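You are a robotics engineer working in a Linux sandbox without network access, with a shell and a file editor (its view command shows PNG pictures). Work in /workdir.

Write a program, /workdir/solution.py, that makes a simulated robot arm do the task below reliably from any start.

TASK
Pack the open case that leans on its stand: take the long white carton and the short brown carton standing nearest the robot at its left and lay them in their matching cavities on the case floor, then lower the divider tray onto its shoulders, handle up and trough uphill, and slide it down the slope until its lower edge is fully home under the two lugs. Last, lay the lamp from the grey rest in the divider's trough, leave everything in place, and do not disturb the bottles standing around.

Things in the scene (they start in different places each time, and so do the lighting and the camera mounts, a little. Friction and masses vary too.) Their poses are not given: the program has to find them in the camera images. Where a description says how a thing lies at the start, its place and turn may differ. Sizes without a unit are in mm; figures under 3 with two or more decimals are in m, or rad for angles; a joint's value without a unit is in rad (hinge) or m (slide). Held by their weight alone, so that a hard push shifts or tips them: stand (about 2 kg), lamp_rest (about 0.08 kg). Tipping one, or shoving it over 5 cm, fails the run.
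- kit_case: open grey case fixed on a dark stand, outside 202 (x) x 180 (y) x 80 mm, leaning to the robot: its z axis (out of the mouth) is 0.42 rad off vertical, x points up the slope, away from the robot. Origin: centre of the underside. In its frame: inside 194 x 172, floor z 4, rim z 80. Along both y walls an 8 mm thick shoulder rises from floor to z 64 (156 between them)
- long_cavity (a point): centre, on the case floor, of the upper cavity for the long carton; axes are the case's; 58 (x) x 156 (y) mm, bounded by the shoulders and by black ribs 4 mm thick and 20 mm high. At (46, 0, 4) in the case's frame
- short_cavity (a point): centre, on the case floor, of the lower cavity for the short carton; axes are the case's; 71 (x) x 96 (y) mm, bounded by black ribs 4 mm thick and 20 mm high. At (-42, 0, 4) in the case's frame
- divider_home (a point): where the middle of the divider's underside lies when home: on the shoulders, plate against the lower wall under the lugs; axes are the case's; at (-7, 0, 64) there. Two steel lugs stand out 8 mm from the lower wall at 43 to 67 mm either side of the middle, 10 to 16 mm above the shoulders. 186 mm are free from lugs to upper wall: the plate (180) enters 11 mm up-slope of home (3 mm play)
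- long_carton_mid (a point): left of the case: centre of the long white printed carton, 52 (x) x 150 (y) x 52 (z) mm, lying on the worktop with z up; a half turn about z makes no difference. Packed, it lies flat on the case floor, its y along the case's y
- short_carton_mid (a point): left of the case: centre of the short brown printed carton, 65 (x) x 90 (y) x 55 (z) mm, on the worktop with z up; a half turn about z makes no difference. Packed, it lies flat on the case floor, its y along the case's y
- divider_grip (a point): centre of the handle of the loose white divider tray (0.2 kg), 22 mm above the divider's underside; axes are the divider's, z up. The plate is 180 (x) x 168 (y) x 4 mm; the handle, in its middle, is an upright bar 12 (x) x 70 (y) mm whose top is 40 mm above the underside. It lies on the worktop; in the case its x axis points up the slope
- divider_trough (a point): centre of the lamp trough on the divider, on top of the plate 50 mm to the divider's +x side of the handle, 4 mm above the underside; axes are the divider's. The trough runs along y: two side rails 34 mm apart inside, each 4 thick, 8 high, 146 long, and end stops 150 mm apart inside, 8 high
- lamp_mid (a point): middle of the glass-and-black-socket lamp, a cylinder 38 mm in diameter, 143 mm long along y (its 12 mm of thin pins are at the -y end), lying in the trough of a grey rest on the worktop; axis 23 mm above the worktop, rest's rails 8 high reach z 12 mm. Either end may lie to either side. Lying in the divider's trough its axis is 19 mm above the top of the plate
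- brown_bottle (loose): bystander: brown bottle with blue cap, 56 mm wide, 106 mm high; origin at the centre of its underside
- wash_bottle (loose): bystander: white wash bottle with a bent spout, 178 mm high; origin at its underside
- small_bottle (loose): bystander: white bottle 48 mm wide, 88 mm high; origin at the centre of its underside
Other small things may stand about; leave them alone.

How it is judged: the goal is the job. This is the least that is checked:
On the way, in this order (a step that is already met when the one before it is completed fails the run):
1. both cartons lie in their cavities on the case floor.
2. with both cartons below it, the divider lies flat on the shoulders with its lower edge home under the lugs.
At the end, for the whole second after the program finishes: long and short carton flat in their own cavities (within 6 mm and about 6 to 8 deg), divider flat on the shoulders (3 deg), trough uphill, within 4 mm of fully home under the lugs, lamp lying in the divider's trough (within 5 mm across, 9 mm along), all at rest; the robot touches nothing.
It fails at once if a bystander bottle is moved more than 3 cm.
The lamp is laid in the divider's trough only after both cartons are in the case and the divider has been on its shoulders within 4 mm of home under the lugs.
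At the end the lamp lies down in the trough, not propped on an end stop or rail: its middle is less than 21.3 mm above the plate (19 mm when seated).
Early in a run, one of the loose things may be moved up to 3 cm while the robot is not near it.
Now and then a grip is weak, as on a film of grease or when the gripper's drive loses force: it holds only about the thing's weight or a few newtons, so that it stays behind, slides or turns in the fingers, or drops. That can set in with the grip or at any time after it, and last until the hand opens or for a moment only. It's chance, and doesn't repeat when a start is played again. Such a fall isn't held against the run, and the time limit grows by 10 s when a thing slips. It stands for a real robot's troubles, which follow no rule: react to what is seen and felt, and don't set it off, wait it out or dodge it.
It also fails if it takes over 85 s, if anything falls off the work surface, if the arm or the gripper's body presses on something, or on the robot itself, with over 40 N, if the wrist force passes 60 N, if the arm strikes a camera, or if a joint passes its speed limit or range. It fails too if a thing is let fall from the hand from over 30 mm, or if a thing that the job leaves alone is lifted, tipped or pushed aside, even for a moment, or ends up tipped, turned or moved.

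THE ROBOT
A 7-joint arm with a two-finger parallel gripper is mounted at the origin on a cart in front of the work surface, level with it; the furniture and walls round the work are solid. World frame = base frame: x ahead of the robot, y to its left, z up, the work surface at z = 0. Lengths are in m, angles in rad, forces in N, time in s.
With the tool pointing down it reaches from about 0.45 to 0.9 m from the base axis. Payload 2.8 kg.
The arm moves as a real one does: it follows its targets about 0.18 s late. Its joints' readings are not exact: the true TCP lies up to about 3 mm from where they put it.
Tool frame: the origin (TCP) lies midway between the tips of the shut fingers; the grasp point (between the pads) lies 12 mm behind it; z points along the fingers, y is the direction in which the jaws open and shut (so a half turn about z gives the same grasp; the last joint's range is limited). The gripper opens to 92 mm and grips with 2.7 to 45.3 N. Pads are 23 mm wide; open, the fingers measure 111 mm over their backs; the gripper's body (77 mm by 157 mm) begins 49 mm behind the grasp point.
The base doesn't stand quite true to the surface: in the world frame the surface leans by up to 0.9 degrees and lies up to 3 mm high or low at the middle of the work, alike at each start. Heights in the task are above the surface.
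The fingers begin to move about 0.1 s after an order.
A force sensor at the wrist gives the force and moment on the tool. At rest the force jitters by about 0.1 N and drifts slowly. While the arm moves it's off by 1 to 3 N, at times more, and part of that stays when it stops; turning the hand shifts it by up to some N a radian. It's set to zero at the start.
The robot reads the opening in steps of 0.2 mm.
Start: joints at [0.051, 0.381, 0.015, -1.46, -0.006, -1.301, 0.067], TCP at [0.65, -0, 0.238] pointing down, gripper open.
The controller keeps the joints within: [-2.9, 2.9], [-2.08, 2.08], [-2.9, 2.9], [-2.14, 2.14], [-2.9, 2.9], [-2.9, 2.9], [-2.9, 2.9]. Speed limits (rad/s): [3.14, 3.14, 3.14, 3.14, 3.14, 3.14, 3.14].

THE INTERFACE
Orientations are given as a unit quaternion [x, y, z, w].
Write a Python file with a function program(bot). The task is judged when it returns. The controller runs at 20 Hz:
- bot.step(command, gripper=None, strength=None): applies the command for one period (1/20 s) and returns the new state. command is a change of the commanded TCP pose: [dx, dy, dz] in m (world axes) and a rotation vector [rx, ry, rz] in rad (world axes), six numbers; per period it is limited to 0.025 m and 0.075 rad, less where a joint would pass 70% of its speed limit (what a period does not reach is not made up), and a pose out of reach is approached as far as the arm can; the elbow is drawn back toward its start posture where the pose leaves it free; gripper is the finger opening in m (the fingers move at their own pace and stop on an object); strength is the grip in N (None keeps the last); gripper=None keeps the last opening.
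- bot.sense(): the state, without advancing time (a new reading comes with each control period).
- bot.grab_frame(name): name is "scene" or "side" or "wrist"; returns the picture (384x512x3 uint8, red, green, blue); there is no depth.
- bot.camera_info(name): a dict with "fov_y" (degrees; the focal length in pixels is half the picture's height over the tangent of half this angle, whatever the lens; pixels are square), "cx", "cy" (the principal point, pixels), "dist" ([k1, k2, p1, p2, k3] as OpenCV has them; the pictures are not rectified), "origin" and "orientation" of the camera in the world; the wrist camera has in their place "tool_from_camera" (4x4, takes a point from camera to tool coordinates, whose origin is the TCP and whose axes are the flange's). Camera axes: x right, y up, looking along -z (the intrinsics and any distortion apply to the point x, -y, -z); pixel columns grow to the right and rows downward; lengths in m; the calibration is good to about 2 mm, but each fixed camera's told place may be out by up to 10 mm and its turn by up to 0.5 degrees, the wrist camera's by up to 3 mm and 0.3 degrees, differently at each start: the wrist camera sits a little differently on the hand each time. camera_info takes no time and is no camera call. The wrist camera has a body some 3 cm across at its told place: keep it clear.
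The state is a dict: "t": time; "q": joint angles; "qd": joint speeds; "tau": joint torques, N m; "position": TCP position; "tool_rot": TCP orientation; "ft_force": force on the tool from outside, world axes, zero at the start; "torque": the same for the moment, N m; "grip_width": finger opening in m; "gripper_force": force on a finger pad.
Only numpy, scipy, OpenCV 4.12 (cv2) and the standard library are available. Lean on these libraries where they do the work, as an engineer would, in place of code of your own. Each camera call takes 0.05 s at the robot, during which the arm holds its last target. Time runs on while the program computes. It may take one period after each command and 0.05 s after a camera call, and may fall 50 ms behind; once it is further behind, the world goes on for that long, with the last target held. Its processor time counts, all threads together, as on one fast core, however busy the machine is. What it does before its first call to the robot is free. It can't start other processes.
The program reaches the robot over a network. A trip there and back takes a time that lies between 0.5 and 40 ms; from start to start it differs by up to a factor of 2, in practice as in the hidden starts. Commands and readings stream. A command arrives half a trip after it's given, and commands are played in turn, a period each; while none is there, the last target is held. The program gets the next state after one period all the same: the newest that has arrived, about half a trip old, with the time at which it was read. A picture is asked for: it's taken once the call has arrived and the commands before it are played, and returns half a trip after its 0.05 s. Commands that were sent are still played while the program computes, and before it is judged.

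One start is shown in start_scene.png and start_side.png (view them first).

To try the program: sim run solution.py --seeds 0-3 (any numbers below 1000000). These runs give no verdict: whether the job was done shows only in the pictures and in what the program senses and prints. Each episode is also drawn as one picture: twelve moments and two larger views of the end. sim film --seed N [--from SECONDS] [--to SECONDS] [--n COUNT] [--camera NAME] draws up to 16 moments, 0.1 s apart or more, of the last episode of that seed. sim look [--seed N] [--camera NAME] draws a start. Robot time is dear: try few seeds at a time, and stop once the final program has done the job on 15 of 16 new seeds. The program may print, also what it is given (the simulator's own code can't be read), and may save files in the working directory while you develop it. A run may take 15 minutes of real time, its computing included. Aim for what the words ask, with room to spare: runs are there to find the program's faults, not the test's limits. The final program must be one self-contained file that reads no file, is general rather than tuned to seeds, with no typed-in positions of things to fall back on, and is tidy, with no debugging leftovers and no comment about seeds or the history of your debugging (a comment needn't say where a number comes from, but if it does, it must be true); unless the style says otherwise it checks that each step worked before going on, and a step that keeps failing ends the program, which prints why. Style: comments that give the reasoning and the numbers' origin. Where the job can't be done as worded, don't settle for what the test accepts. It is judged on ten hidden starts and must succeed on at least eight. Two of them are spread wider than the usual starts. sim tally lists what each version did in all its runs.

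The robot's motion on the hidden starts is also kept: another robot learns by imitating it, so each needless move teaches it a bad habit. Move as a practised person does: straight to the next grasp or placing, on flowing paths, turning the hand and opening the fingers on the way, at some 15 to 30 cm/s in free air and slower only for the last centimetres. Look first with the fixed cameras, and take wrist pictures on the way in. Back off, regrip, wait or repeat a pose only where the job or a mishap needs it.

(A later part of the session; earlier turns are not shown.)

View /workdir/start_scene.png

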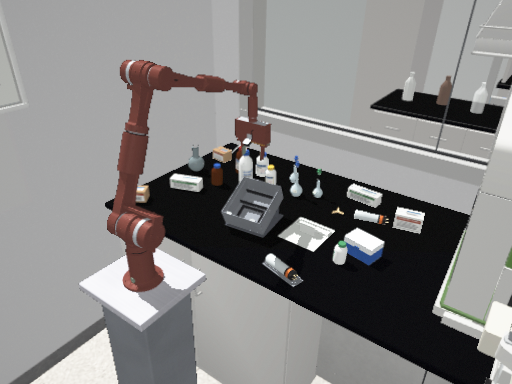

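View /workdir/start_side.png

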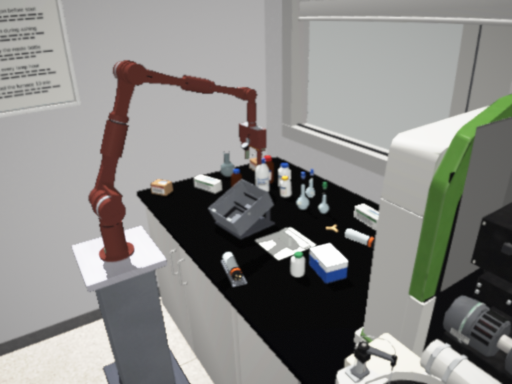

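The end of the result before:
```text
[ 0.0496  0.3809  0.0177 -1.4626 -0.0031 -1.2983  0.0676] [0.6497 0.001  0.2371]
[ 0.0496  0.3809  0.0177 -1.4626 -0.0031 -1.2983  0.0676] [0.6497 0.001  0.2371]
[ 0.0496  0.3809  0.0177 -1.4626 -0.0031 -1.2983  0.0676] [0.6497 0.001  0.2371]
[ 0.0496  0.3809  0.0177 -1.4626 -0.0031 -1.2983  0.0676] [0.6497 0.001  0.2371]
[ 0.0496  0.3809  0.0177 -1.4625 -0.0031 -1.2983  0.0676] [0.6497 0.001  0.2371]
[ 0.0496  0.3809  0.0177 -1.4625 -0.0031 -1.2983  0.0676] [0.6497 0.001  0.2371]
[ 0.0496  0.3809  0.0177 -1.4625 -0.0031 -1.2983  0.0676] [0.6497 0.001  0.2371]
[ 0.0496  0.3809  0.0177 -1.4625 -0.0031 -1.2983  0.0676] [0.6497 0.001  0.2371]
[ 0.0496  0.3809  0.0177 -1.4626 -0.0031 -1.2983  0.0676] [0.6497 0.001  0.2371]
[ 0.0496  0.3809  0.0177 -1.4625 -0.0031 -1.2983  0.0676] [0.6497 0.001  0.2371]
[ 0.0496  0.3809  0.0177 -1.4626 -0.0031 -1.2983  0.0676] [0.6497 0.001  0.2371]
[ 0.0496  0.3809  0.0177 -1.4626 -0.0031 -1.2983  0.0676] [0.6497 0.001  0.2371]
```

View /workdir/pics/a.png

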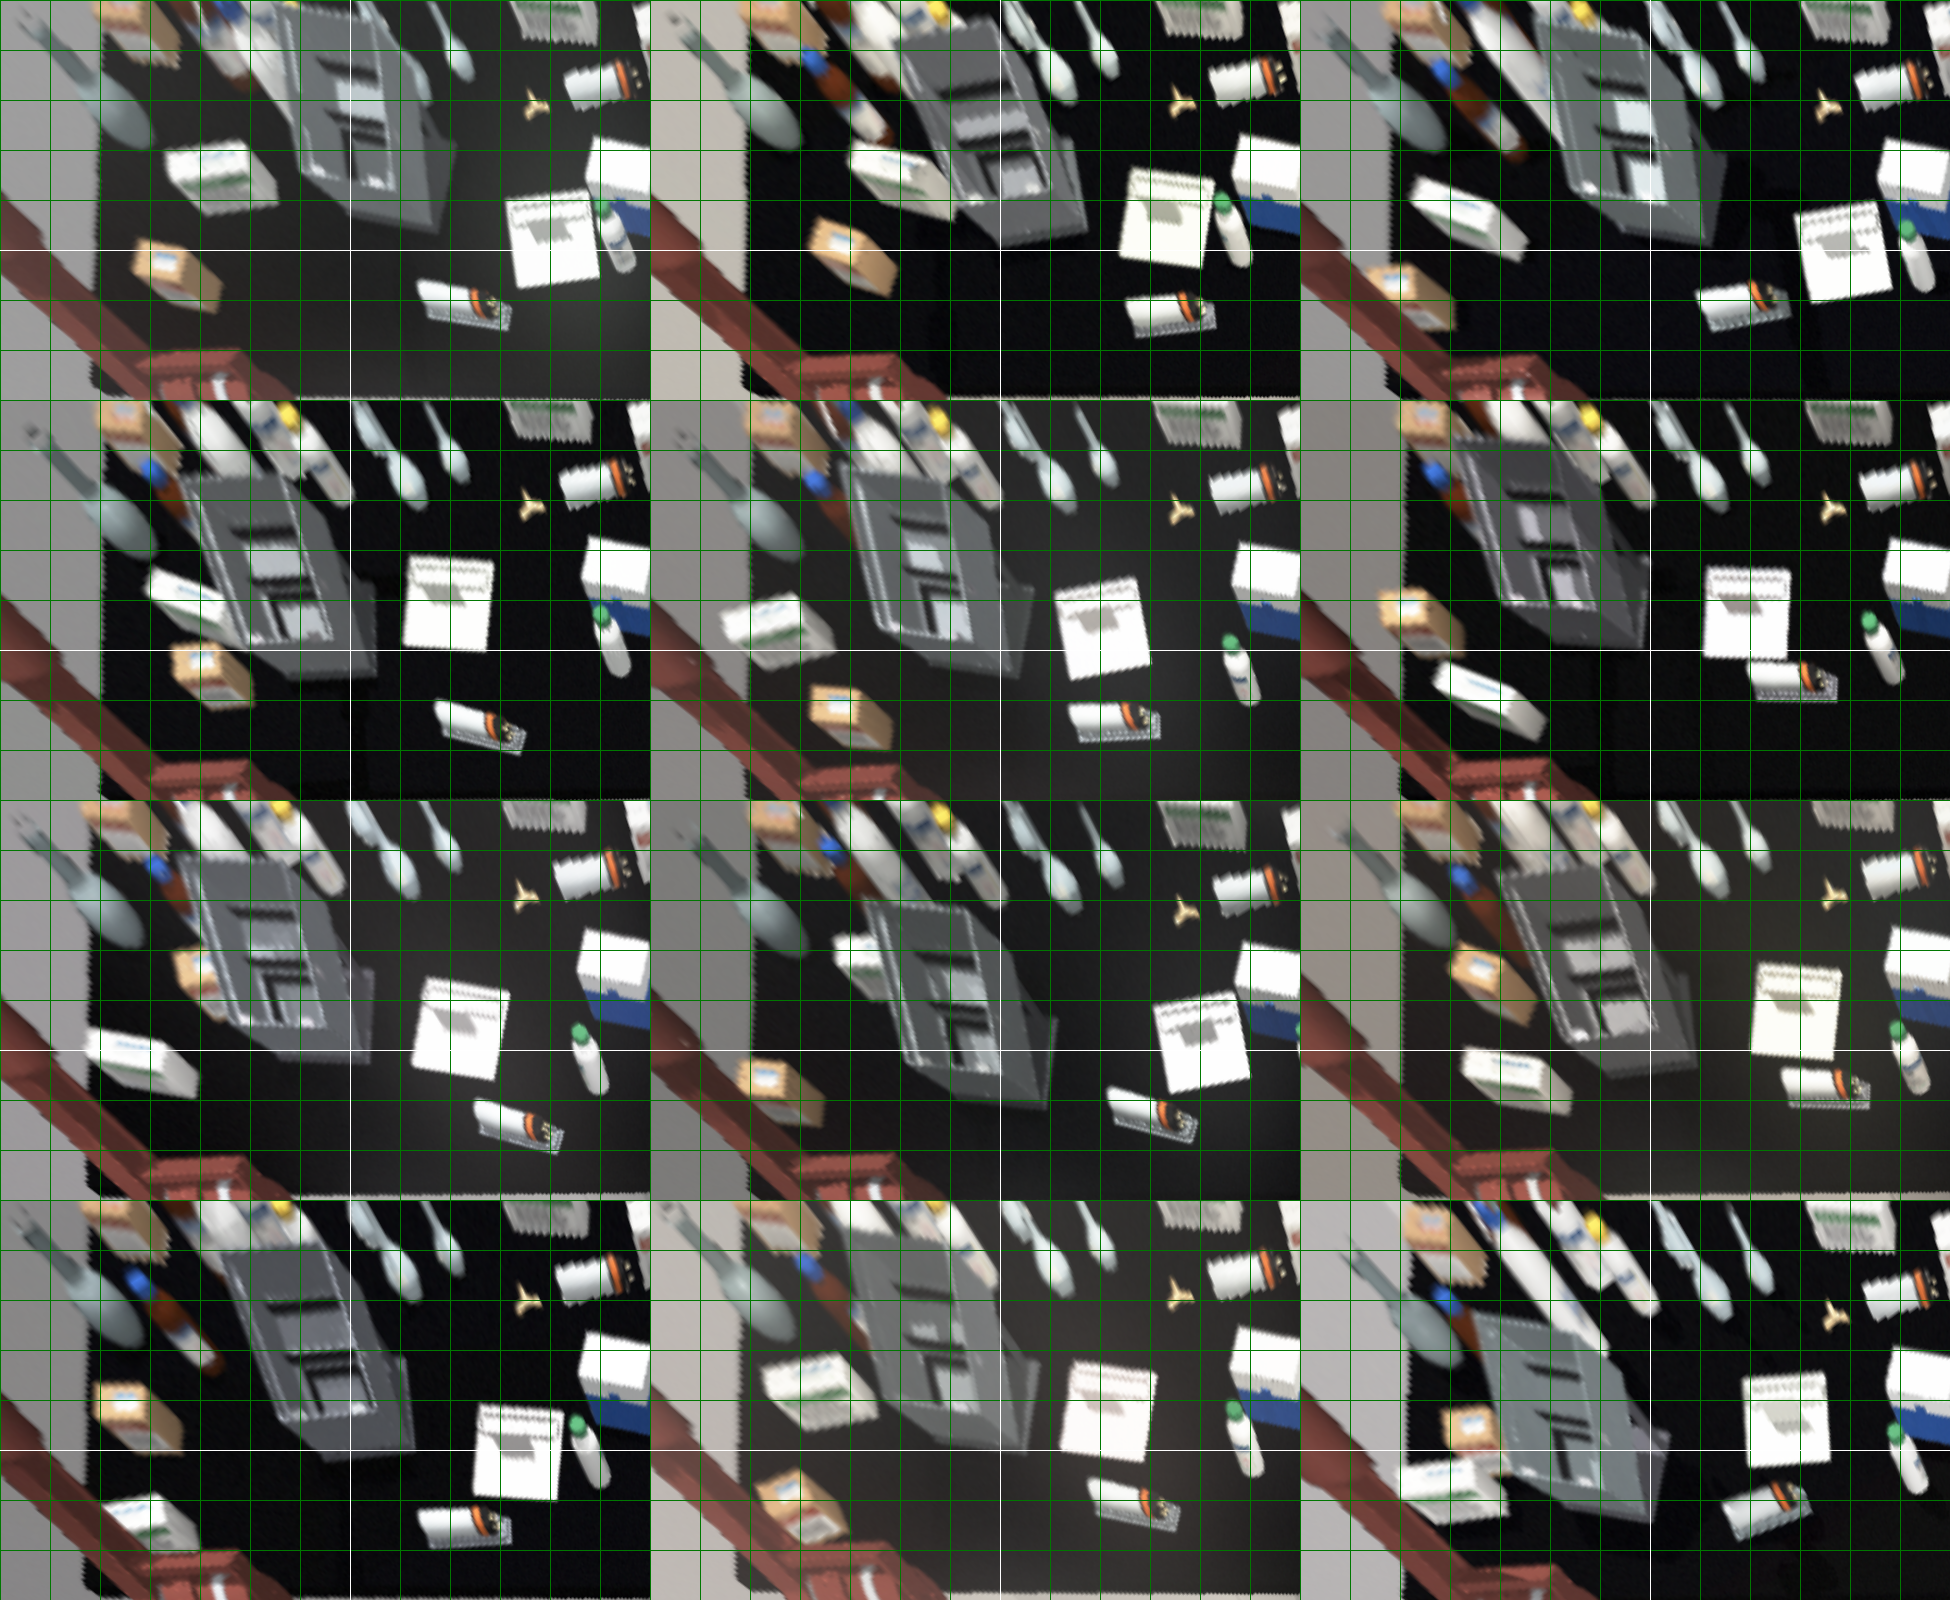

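```bash
cd /workdir; cat > probe2.py <<'E'
import numpy as np, cv2, pickle, time, os
from scipy.spatial.transform import Rotation as Ro
def program(bot):
    log=[];pics=[]
    s=bot.sense(); st={'p':s['position'].copy(),'R':Ro.from_quat(s['tool_rot'])}
    info={n:bot.camera_info(n) for n in ('scene','side','wrist')}
    def pic(n,tag):
        a=bot.sense();im=bot.grab_frame(n);b=bot.sense();pics.append((n,tag,im,a,b))
    def hold(n,g=None):
        for i in range(n): log.append((bot.step(np.zeros(6),g),st['p'].copy(),st['R'].as_quat()))
    def go(p,yaw,tilt,T,tag,mid=()):
        R=Ro.from_euler('y',-tilt)*Ro.from_euler('z',yaw)*Ro.from_euler('x',np.pi)
        p0=st['p'].copy();R0=st['R'];rv=(R*R0.inv()).as_rotvec();n=int(T*20)
        for i in range(1,n+1):
            u=i/n;u=u*u*(3-2*u)
            pn=p0+u*(np.array(p)-p0);Rn=Ro.from_rotvec(rv*u)*R0
            s=bot.step(np.r_[pn-st['p'],(Rn*st['R'].inv()).as_rotvec()]);st['p']=pn;st['R']=Rn
            log.append((s,pn.copy(),Rn.as_quat()))
            if i in mid: pic('wrist',tag+'_mv')
        hold(10);pic('wrist',tag)
    for n in info: pic(n,'start')
    h=np.pi/2
    go([.48,.3,.26],h,0,2,'cart',(20,30,36))
    pic('scene','cart')
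    go([.48,.05,.27],h,.42,1.6,'case',(16,24,29))
    go([.45,-.03,.27],h,.42,.8,'case2')
    go([.53,-.3,.22],h,0,1.6,'div',(16,28))
    go([.38,-.3,.17],h,0,1,'lamp')
    hold(15,0.05);pic('wrist','half');hold(15,0.0);pic('wrist','shut')
    k=len([f for f in os.listdir('d') if f.startswith('sv')])
    pickle.dump((info,log,pics),open('d/sv%d.pkl'%k,'wb'))
E
for i in 0 1 5 11; do sim run probe2.py --seeds $i-$i; done
cat > v3.py <<'E'
import pickle,cv2,numpy as np
from scipy.spatial.transform import Rotation as Ro
np.set_printoptions(precision=4,suppress=True,linewidth=200)
def sv(n,im): cv2.imwrite('pics/'+n+'.png',im[...,::-1])
info,log,pics=pickle.load(open('d/sv1.pkl','rb'))
for s,p,q in log[::3]: print(round(s['t'],3),s['q'].round(2),(s['position']-p)*1e3,np.degrees((Ro.from_quat(s['tool_rot'])*Ro.from_quat(q).inv()).magnitude()).round(2),s['ft_force'].round(1),s['grip_width'])
for p in pics: print(p[0],p[1],p[3]['t'],p[4]['t'])
w=[p[2] for p in pics if p[0]=='wrist'];w+=[w[0]*0]*(16-len(w))
sv('a',np.vstack([np.hstack(w[i*4:i*4+4]) for i in range(4)]))
E
python3 v3.py
```

View /workdir/pics/a.png

```text
seed 0: ran (13.64 s)
  peaks (forces smoothed over 0.04 s; joint_speed as a share of its limit): {'wrist_N': 1.27, 'joint_speed': 0.28}
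seed 0 drawn, picture: /workdir/pics/film_13_0.png
1 run
seed 1: ran (13.83 s)
  peaks (forces smoothed over 0.04 s; joint_speed as a share of its limit): {'wrist_N': 1.51, 'joint_speed': 0.28}
seed 1 drawn, picture: /workdir/pics/film_14_1.png
1 run
seed 5: ran (13.78 s)
  peaks (forces smoothed over 0.04 s; joint_speed as a share of its limit): {'wrist_N': 1.51, 'joint_speed': 0.28}
seed 5 drawn, picture: /workdir/pics/film_15_5.png
1 run
seed 11: ran (13.62 s)
  peaks (forces smoothed over 0.04 s; joint_speed as a share of its limit): {'wrist_N': 1.25, 'joint_speed': 0.28}
seed 11 drawn, picture: /workdir/pics/film_16_11.png
1 run
0.275 [ 0.05  0.38  0.02 -1.46 -0.   -1.3   0.07] [ 0.3129 -0.5536 -0.0292] 0.17 [-0.1 -0.  -0.2] 0.091524
0.425 [ 0.05  0.38  0.02 -1.46 -0.   -1.3   0.06] [ 4.7224 -8.4314 -0.0042] 2.35 [-0.1  0.2  0.1] 0.091524
0.575 [ 0.06  0.37  0.02 -1.47 -0.01 -1.3   0.04] [ 10.2498 -19.7188   0.0976] 5.39 [0.8 0.2 0.6] 0.091524
0.725 [ 0.07  0.35  0.03 -1.49 -0.01 -1.29 -0.  ] [ 15.2281 -27.778   -0.517 ] 7.96 [ 0.  -0.2 -1.3] 0.091524
0.875 [ 0.09  0.33  0.05 -1.52 -0.02 -1.29 -0.07] [ 19.3816 -34.4948  -0.9319] 10.09 [ 0.   0.2 -0.1] 0.091524
1.025 [ 0.11  0.3   0.08 -1.55 -0.02 -1.29 -0.16] [ 22.4533 -39.4298  -1.1937] 11.66 [-0.1 -0.1  0.1] 0.091524
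1.175 [ 0.14  0.27  0.1  -1.59 -0.03 -1.28 -0.25] [ 24.3908 -42.4562  -1.3202] 12.64 [-0.6  0.3 -1. ] 0.091524
1.408 [ 0.2   0.23  0.14 -1.63 -0.03 -1.28 -0.4 ] [ 16.1163 -28.8806  -0.1685] 8.96 [ 0.6  1.1 -0.3] 0.091524
1.558 [ 0.22  0.21  0.16 -1.65 -0.04 -1.28 -0.47] [ 23.6516 -43.6564  -1.0363] 12.25 [ 0.7 -0.6  0.3] 0.091524
1.708 [ 0.26  0.2   0.19 -1.66 -0.04 -1.28 -0.57] [ 23.034  -41.652   -0.9837] 12.05 [-0.2  0.2 -0.5] 0.091524
1.942 [ 0.32  0.18  0.22 -1.68 -0.04 -1.28 -0.71] [ 11.0891 -18.9616   0.5716] 5.96 [ 0.9  2.6 -0.1] 0.091524
2.092 [ 0.34  0.17  0.23 -1.68 -0.04 -1.29 -0.77] [ 13.8566 -24.8125   0.1727] 7.2 [ 0.7  0.8 -0.5] 0.091524
2.325 [ 0.39  0.17  0.24 -1.69 -0.04 -1.29 -0.85] [  5.6035 -13.1429   1.0571] 3.26 [0.2 0.7 0.3] 0.091524
2.475 [ 0.4   0.17  0.25 -1.69 -0.04 -1.29 -0.88] [ 2.8977 -6.668   0.8535] 1.86 [ 0.3  0.7 -0.4] 0.091524
2.625 [ 0.42  0.17  0.24 -1.69 -0.04 -1.29 -0.9 ] [-1.0784 -1.9304  0.9549] 0.26 [-0.   1.7 -0.1] 0.091524
2.775 [ 0.43  0.17  0.23 -1.68 -0.04 -1.29 -0.9 ] [-0.6715 -1.6921  1.9285] 0.24 [-0.   1.  -0.1] 0.091524
2.925 [ 0.44  0.17  0.21 -1.68 -0.04 -1.29 -0.91] [-0.1279 -1.54    1.7756] 0.22 [-0.1  1.1 -0.2] 0.091524
3.233 [ 0.46  0.18  0.19 -1.67 -0.04 -1.29 -0.91] [0.2564 1.6344 1.3154] 0.08 [ 0.1  1.2 -0.2] 0.091524
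3.383 [ 0.47  0.17  0.18 -1.68 -0.04 -1.29 -0.91] [ 1.6643 13.8981  0.8417] 1.07 [-0.1  0.9 -0.1] 0.091524
3.533 [ 0.47  0.16  0.16 -1.7  -0.04 -1.27 -0.93] [ 1.7667 25.9171  0.1164] 2.16 [-0.5  1.6 -0.5] 0.091524
3.683 [ 0.47  0.12  0.14 -1.74 -0.05 -1.23 -0.95] [ 0.5    33.8397  0.0199] 3.2 [ 0.1  1.4 -1.1] 0.091524
3.833 [ 0.47  0.08  0.1  -1.79 -0.07 -1.19 -0.97] [-0.4236 40.4676  0.0805] 3.88 [-0.   1.3 -0.4] 0.091524
4.067 [ 0.46 -0.    0.04 -1.88 -0.1  -1.11 -1.02] [-0.2466 25.5002  1.1163] 2.63 [-0.1  1.8  0.1] 0.091524
4.217 [ 0.45 -0.04  0.02 -1.92 -0.11 -1.06 -1.05] [ 0.3209 38.2898  0.1852] 3.63 [ 0.2  0.7 -0.2] 0.091524
4.367 [ 0.45 -0.08 -0.02 -1.97 -0.13 -1.01 -1.09] [-0.1491 40.8302  0.181 ] 3.71 [0.6 0.8 1.3] 0.091524
4.592 [ 0.42 -0.14 -0.07 -2.02 -0.16 -0.94 -1.14] [ 0.2697 21.7849  0.8723] 2.25 [-0.   0.5  0.5] 0.091524
4.742 [ 0.42 -0.16 -0.09 -2.05 -0.17 -0.9  -1.17] [ 0.1106 22.8206  0.7001] 2.0 [0.6 1.7 0.1] 0.091524
4.975 [ 0.41 -0.19 -0.12 -2.08 -0.18 -0.86 -1.2 ] [0.3723 5.9503 1.1739] 0.58 [-0.   0.6  0.2] 0.091524
5.125 [ 0.4  -0.19 -0.13 -2.08 -0.18 -0.85 -1.21] [0.337  0.4431 1.3565] 0.04 [0.2 0.9 0.5] 0.091524
5.275 [ 0.4  -0.19 -0.13 -2.08 -0.18 -0.85 -1.21] [ 0.3631 -0.8856  1.403 ] 0.16 [0.3 1.3 0.5] 0.091524
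5.425 [ 0.4  -0.2  -0.13 -2.08 -0.18 -0.85 -1.21] [ 0.3708 -1.1781  1.4008] 0.2 [0.1 1.3 0.4] 0.091524
5.658 [ 0.4  -0.2  -0.14 -2.08 -0.18 -0.85 -1.21] [1.634  2.1271 1.4157] 0.2 [-0.   1.4  0.6] 0.091524
5.808 [ 0.41 -0.2  -0.14 -2.09 -0.18 -0.85 -1.22] [ 6.0873 15.8673  1.5115] 0.41 [0.  1.1 0.2] 0.091524
5.958 [ 0.41 -0.21 -0.16 -2.09 -0.17 -0.85 -1.25] [ 9.8403 25.0032  1.6561] 0.4 [-0.5  1.2 -0.3] 0.091524
6.108 [ 0.4  -0.23 -0.2  -2.1  -0.17 -0.85 -1.29] [10.7021 26.4258  1.7163] 0.3 [-0.2  1.7 -0.2] 0.091524
6.258 [ 0.4  -0.25 -0.24 -2.11 -0.16 -0.86 -1.34] [ 8.6368 20.362   1.8237] 0.28 [-0.   1.5  0.6] 0.091524
6.408 [ 0.4  -0.26 -0.28 -2.11 -0.16 -0.86 -1.38] [3.6156 5.8893 1.7262] 0.3 [-0.1  0.8  0.6] 0.091524
6.558 [ 0.4  -0.27 -0.29 -2.12 -0.15 -0.86 -1.39] [ 1.004 -0.576  1.599] 0.27 [0.4 1.1 0.1] 0.091524
6.708 [ 0.4  -0.27 -0.29 -2.12 -0.15 -0.86 -1.4 ] [ 0.4367 -1.6694  1.465 ] 0.23 [0.2 1.1 0.3] 0.091524
6.858 [ 0.4  -0.27 -0.29 -2.12 -0.15 -0.86 -1.4 ] [ 0.3441 -1.4019  1.4125] 0.2 [0.5 1.4 0.2] 0.091524
7.092 [ 0.4  -0.27 -0.3  -2.12 -0.15 -0.86 -1.4 ] [-1.8179  5.5213  2.5125] 0.78 [0.5 1.2 0.3] 0.091524
7.242 [ 0.4  -0.26 -0.31 -2.11 -0.14 -0.87 -1.42] [-6.8674 20.2146  3.5096] 1.81 [-0.4  1.  -0.3] 0.091524
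7.392 [ 0.4  -0.22 -0.35 -2.08 -0.11 -0.88 -1.48] [-9.8512 32.4714  6.1207] 2.89 [-0.4  0.7 -0. ] 0.091524
7.542 [ 0.39 -0.16 -0.41 -2.03 -0.06 -0.91 -1.58] [-12.3108  41.7905   7.7364] 3.65 [-0.7  1.3  0.3] 0.091524
7.692 [ 0.35 -0.08 -0.47 -1.97  0.   -0.95 -1.7 ] [-13.7884  47.6748   8.8544] 4.13 [-0.2  0.5  0.2] 0.091524
7.925 [ 0.26  0.06 -0.52 -1.86  0.1  -1.01 -1.88] [-11.1745  34.5099   6.9036] 3.16 [-0.8 -0.1  0.5] 0.091524
8.075 [ 0.19  0.13 -0.52 -1.8   0.14 -1.06 -1.96] [-11.7949  47.932    9.1561] 4.06 [-0.2  3.2  0.6] 0.091524
8.225 [ 0.1   0.22 -0.51 -1.72  0.17 -1.11 -2.04] [-11.4533  44.2651   9.1165] 3.85 [-0.   1.4 -0.3] 0.091524
8.375 [ 0.01  0.29 -0.48 -1.65  0.18 -1.16 -2.09] [-9.4879 35.6324  7.492 ] 3.17 [0.4 0.9 1.3] 0.091524
8.6 [-0.08  0.37 -0.45 -1.57  0.18 -1.21 -2.13] [-3.2231 14.9813  3.2308] 1.74 [-0.   1.4 -0.3] 0.091524
8.75 [-0.12  0.39 -0.43 -1.54  0.18 -1.24 -2.14] [-2.0298  7.0491  2.2723] 0.77 [ 0.5  0.9 -0. ] 0.091524
8.9 [-0.14  0.4  -0.41 -1.53  0.17 -1.24 -2.14] [0.5717 0.5896 1.5706] 0.5 [-0.1  0.7  0.1] 0.091524
9.05 [-0.16  0.4  -0.39 -1.53  0.16 -1.24 -2.14] [ 0.6064 -0.5262  0.2479] 0.18 [ 0.4  0.9 -0.4] 0.091524
9.2 [-0.17  0.39 -0.37 -1.53  0.15 -1.25 -2.13] [ 1.0799 -0.8739  1.1598] 0.16 [0.4 0.9 0.3] 0.091524
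9.433 [-0.19  0.38 -0.34 -1.53  0.14 -1.24 -2.12] [ 9.6117 -1.0599  4.6568] 0.23 [0.4 1.  0.1] 0.091524
9.583 [-0.2   0.37 -0.33 -1.56  0.13 -1.23 -2.12] [25.935  -0.9664  9.6948] 0.32 [0.5 1.6 0.8] 0.091524
9.733 [-0.21  0.34 -0.33 -1.61  0.12 -1.21 -2.13] [38.2643 -0.0385 13.8282] 0.34 [0.9 0.8 0.5] 0.091524
9.883 [-0.22  0.3  -0.33 -1.68  0.11 -1.18 -2.15] [43.8616  0.4658 15.7122] 0.42 [0.5 0.7 0.2] 0.091524
10.033 [-0.23  0.26 -0.33 -1.76  0.09 -1.14 -2.17] [40.9406  0.4036 14.9139] 0.41 [ 0.8  0.6 -0. ] 0.091524
10.183 [-0.25  0.22 -0.34 -1.82  0.08 -1.12 -2.19] [28.598   0.0767 11.5173] 0.23 [0.4 1.4 0.8] 0.091524
10.333 [-0.26  0.19 -0.34 -1.87  0.07 -1.09 -2.21] [11.4009  0.0699  5.7703] 0.21 [ 0.2  0.6 -0.2] 0.091524
10.483 [-0.27  0.18 -0.34 -1.89  0.07 -1.08 -2.21] [ 2.0433 -1.2142  2.7258] 0.17 [0.5 0.9 0.4] 0.091524
10.633 [-0.28  0.17 -0.33 -1.9   0.07 -1.08 -2.21] [ 0.3888 -1.2742  1.8045] 0.19 [ 0.5  1.1 -0.2] 0.091524
10.783 [-0.29  0.17 -0.32 -1.9   0.06 -1.08 -2.21] [ 0.3006 -1.068   1.506 ] 0.2 [ 0.6  1.2 -0.1] 0.091524
11.008 [-0.3   0.17 -0.32 -1.9   0.06 -1.08 -2.21] [ 0.3109 -0.9876  1.4272] 0.21 [ 0.5  1.  -0.1] 0.089784
11.158 [-0.3   0.17 -0.31 -1.9   0.06 -1.08 -2.21] [ 0.3113 -0.9857  1.4282] 0.21 [ 0.7  1.1 -0.1] 0.05829
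11.308 [-0.31  0.17 -0.3  -1.9   0.06 -1.08 -2.21] [ 0.3064 -0.9933  1.4322] 0.21 [ 0.6  1.  -0.1] 0.050286
11.458 [-0.31  0.17 -0.3  -1.9   0.06 -1.08 -2.21] [ 0.3032 -1.0035  1.4364] 0.21 [0.6 1.  0. ] 0.049938
11.608 [-0.32  0.16 -0.29 -1.9   0.06 -1.08 -2.2 ] [ 0.3014 -1.0053  1.4378] 0.21 [ 0.6  1.  -0. ] 0.049938
11.842 [-0.32  0.16 -0.29 -1.9   0.05 -1.08 -2.2 ] [ 0.2985 -1.0089  1.4365] 0.21 [0.6 0.8 0. ] 0.048198
11.992 [-0.33  0.16 -0.28 -1.91  0.05 -1.08 -2.2 ] [ 0.3042 -0.9956  1.4338] 0.21 [0.8 0.8 0.1] 0.015834
12.142 [-0.33  0.16 -0.28 -1.91  0.05 -1.08 -2.2 ] [ 0.2999 -0.9928  1.4348] 0.21 [ 0.6  0.9 -0.1] 0.000696
12.292 [-0.34  0.16 -0.27 -1.91  0.05 -1.08 -2.2 ] [ 0.293  -0.9917  1.4373] 0.21 [0.7 1.  0.1] 0.000522
12.442 [-0.34  0.16 -0.27 -1.91  0.05 -1.08 -2.2 ] [ 0.3163 -1.0121  1.4358] 0.21 [0.8 0.9 0. ] 0.000522
scene start 0.0 0.0667
side start 0.0667 0.15
wrist start 0.15 0.225
wrist cart_mv 1.225 1.3083
wrist cart_mv 1.8083 1.8917
wrist cart_mv 2.1917 2.275
wrist cart 2.975 3.0583
scene cart 3.0583 3.1333
wrist case_mv 3.9333 4.0167
wrist case_mv 4.4167 4.4917
wrist case_mv 4.7417 4.825
wrist case 5.475 5.5583
wrist case2 6.8583 6.9417
wrist div_mv 7.7417 7.825
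wrist div_mv 8.425 8.5
wrist div 9.2 9.2833
wrist lamp 10.7833 10.8583
wrist half 11.6083 11.6917
wrist shut 12.4417 12.525
```

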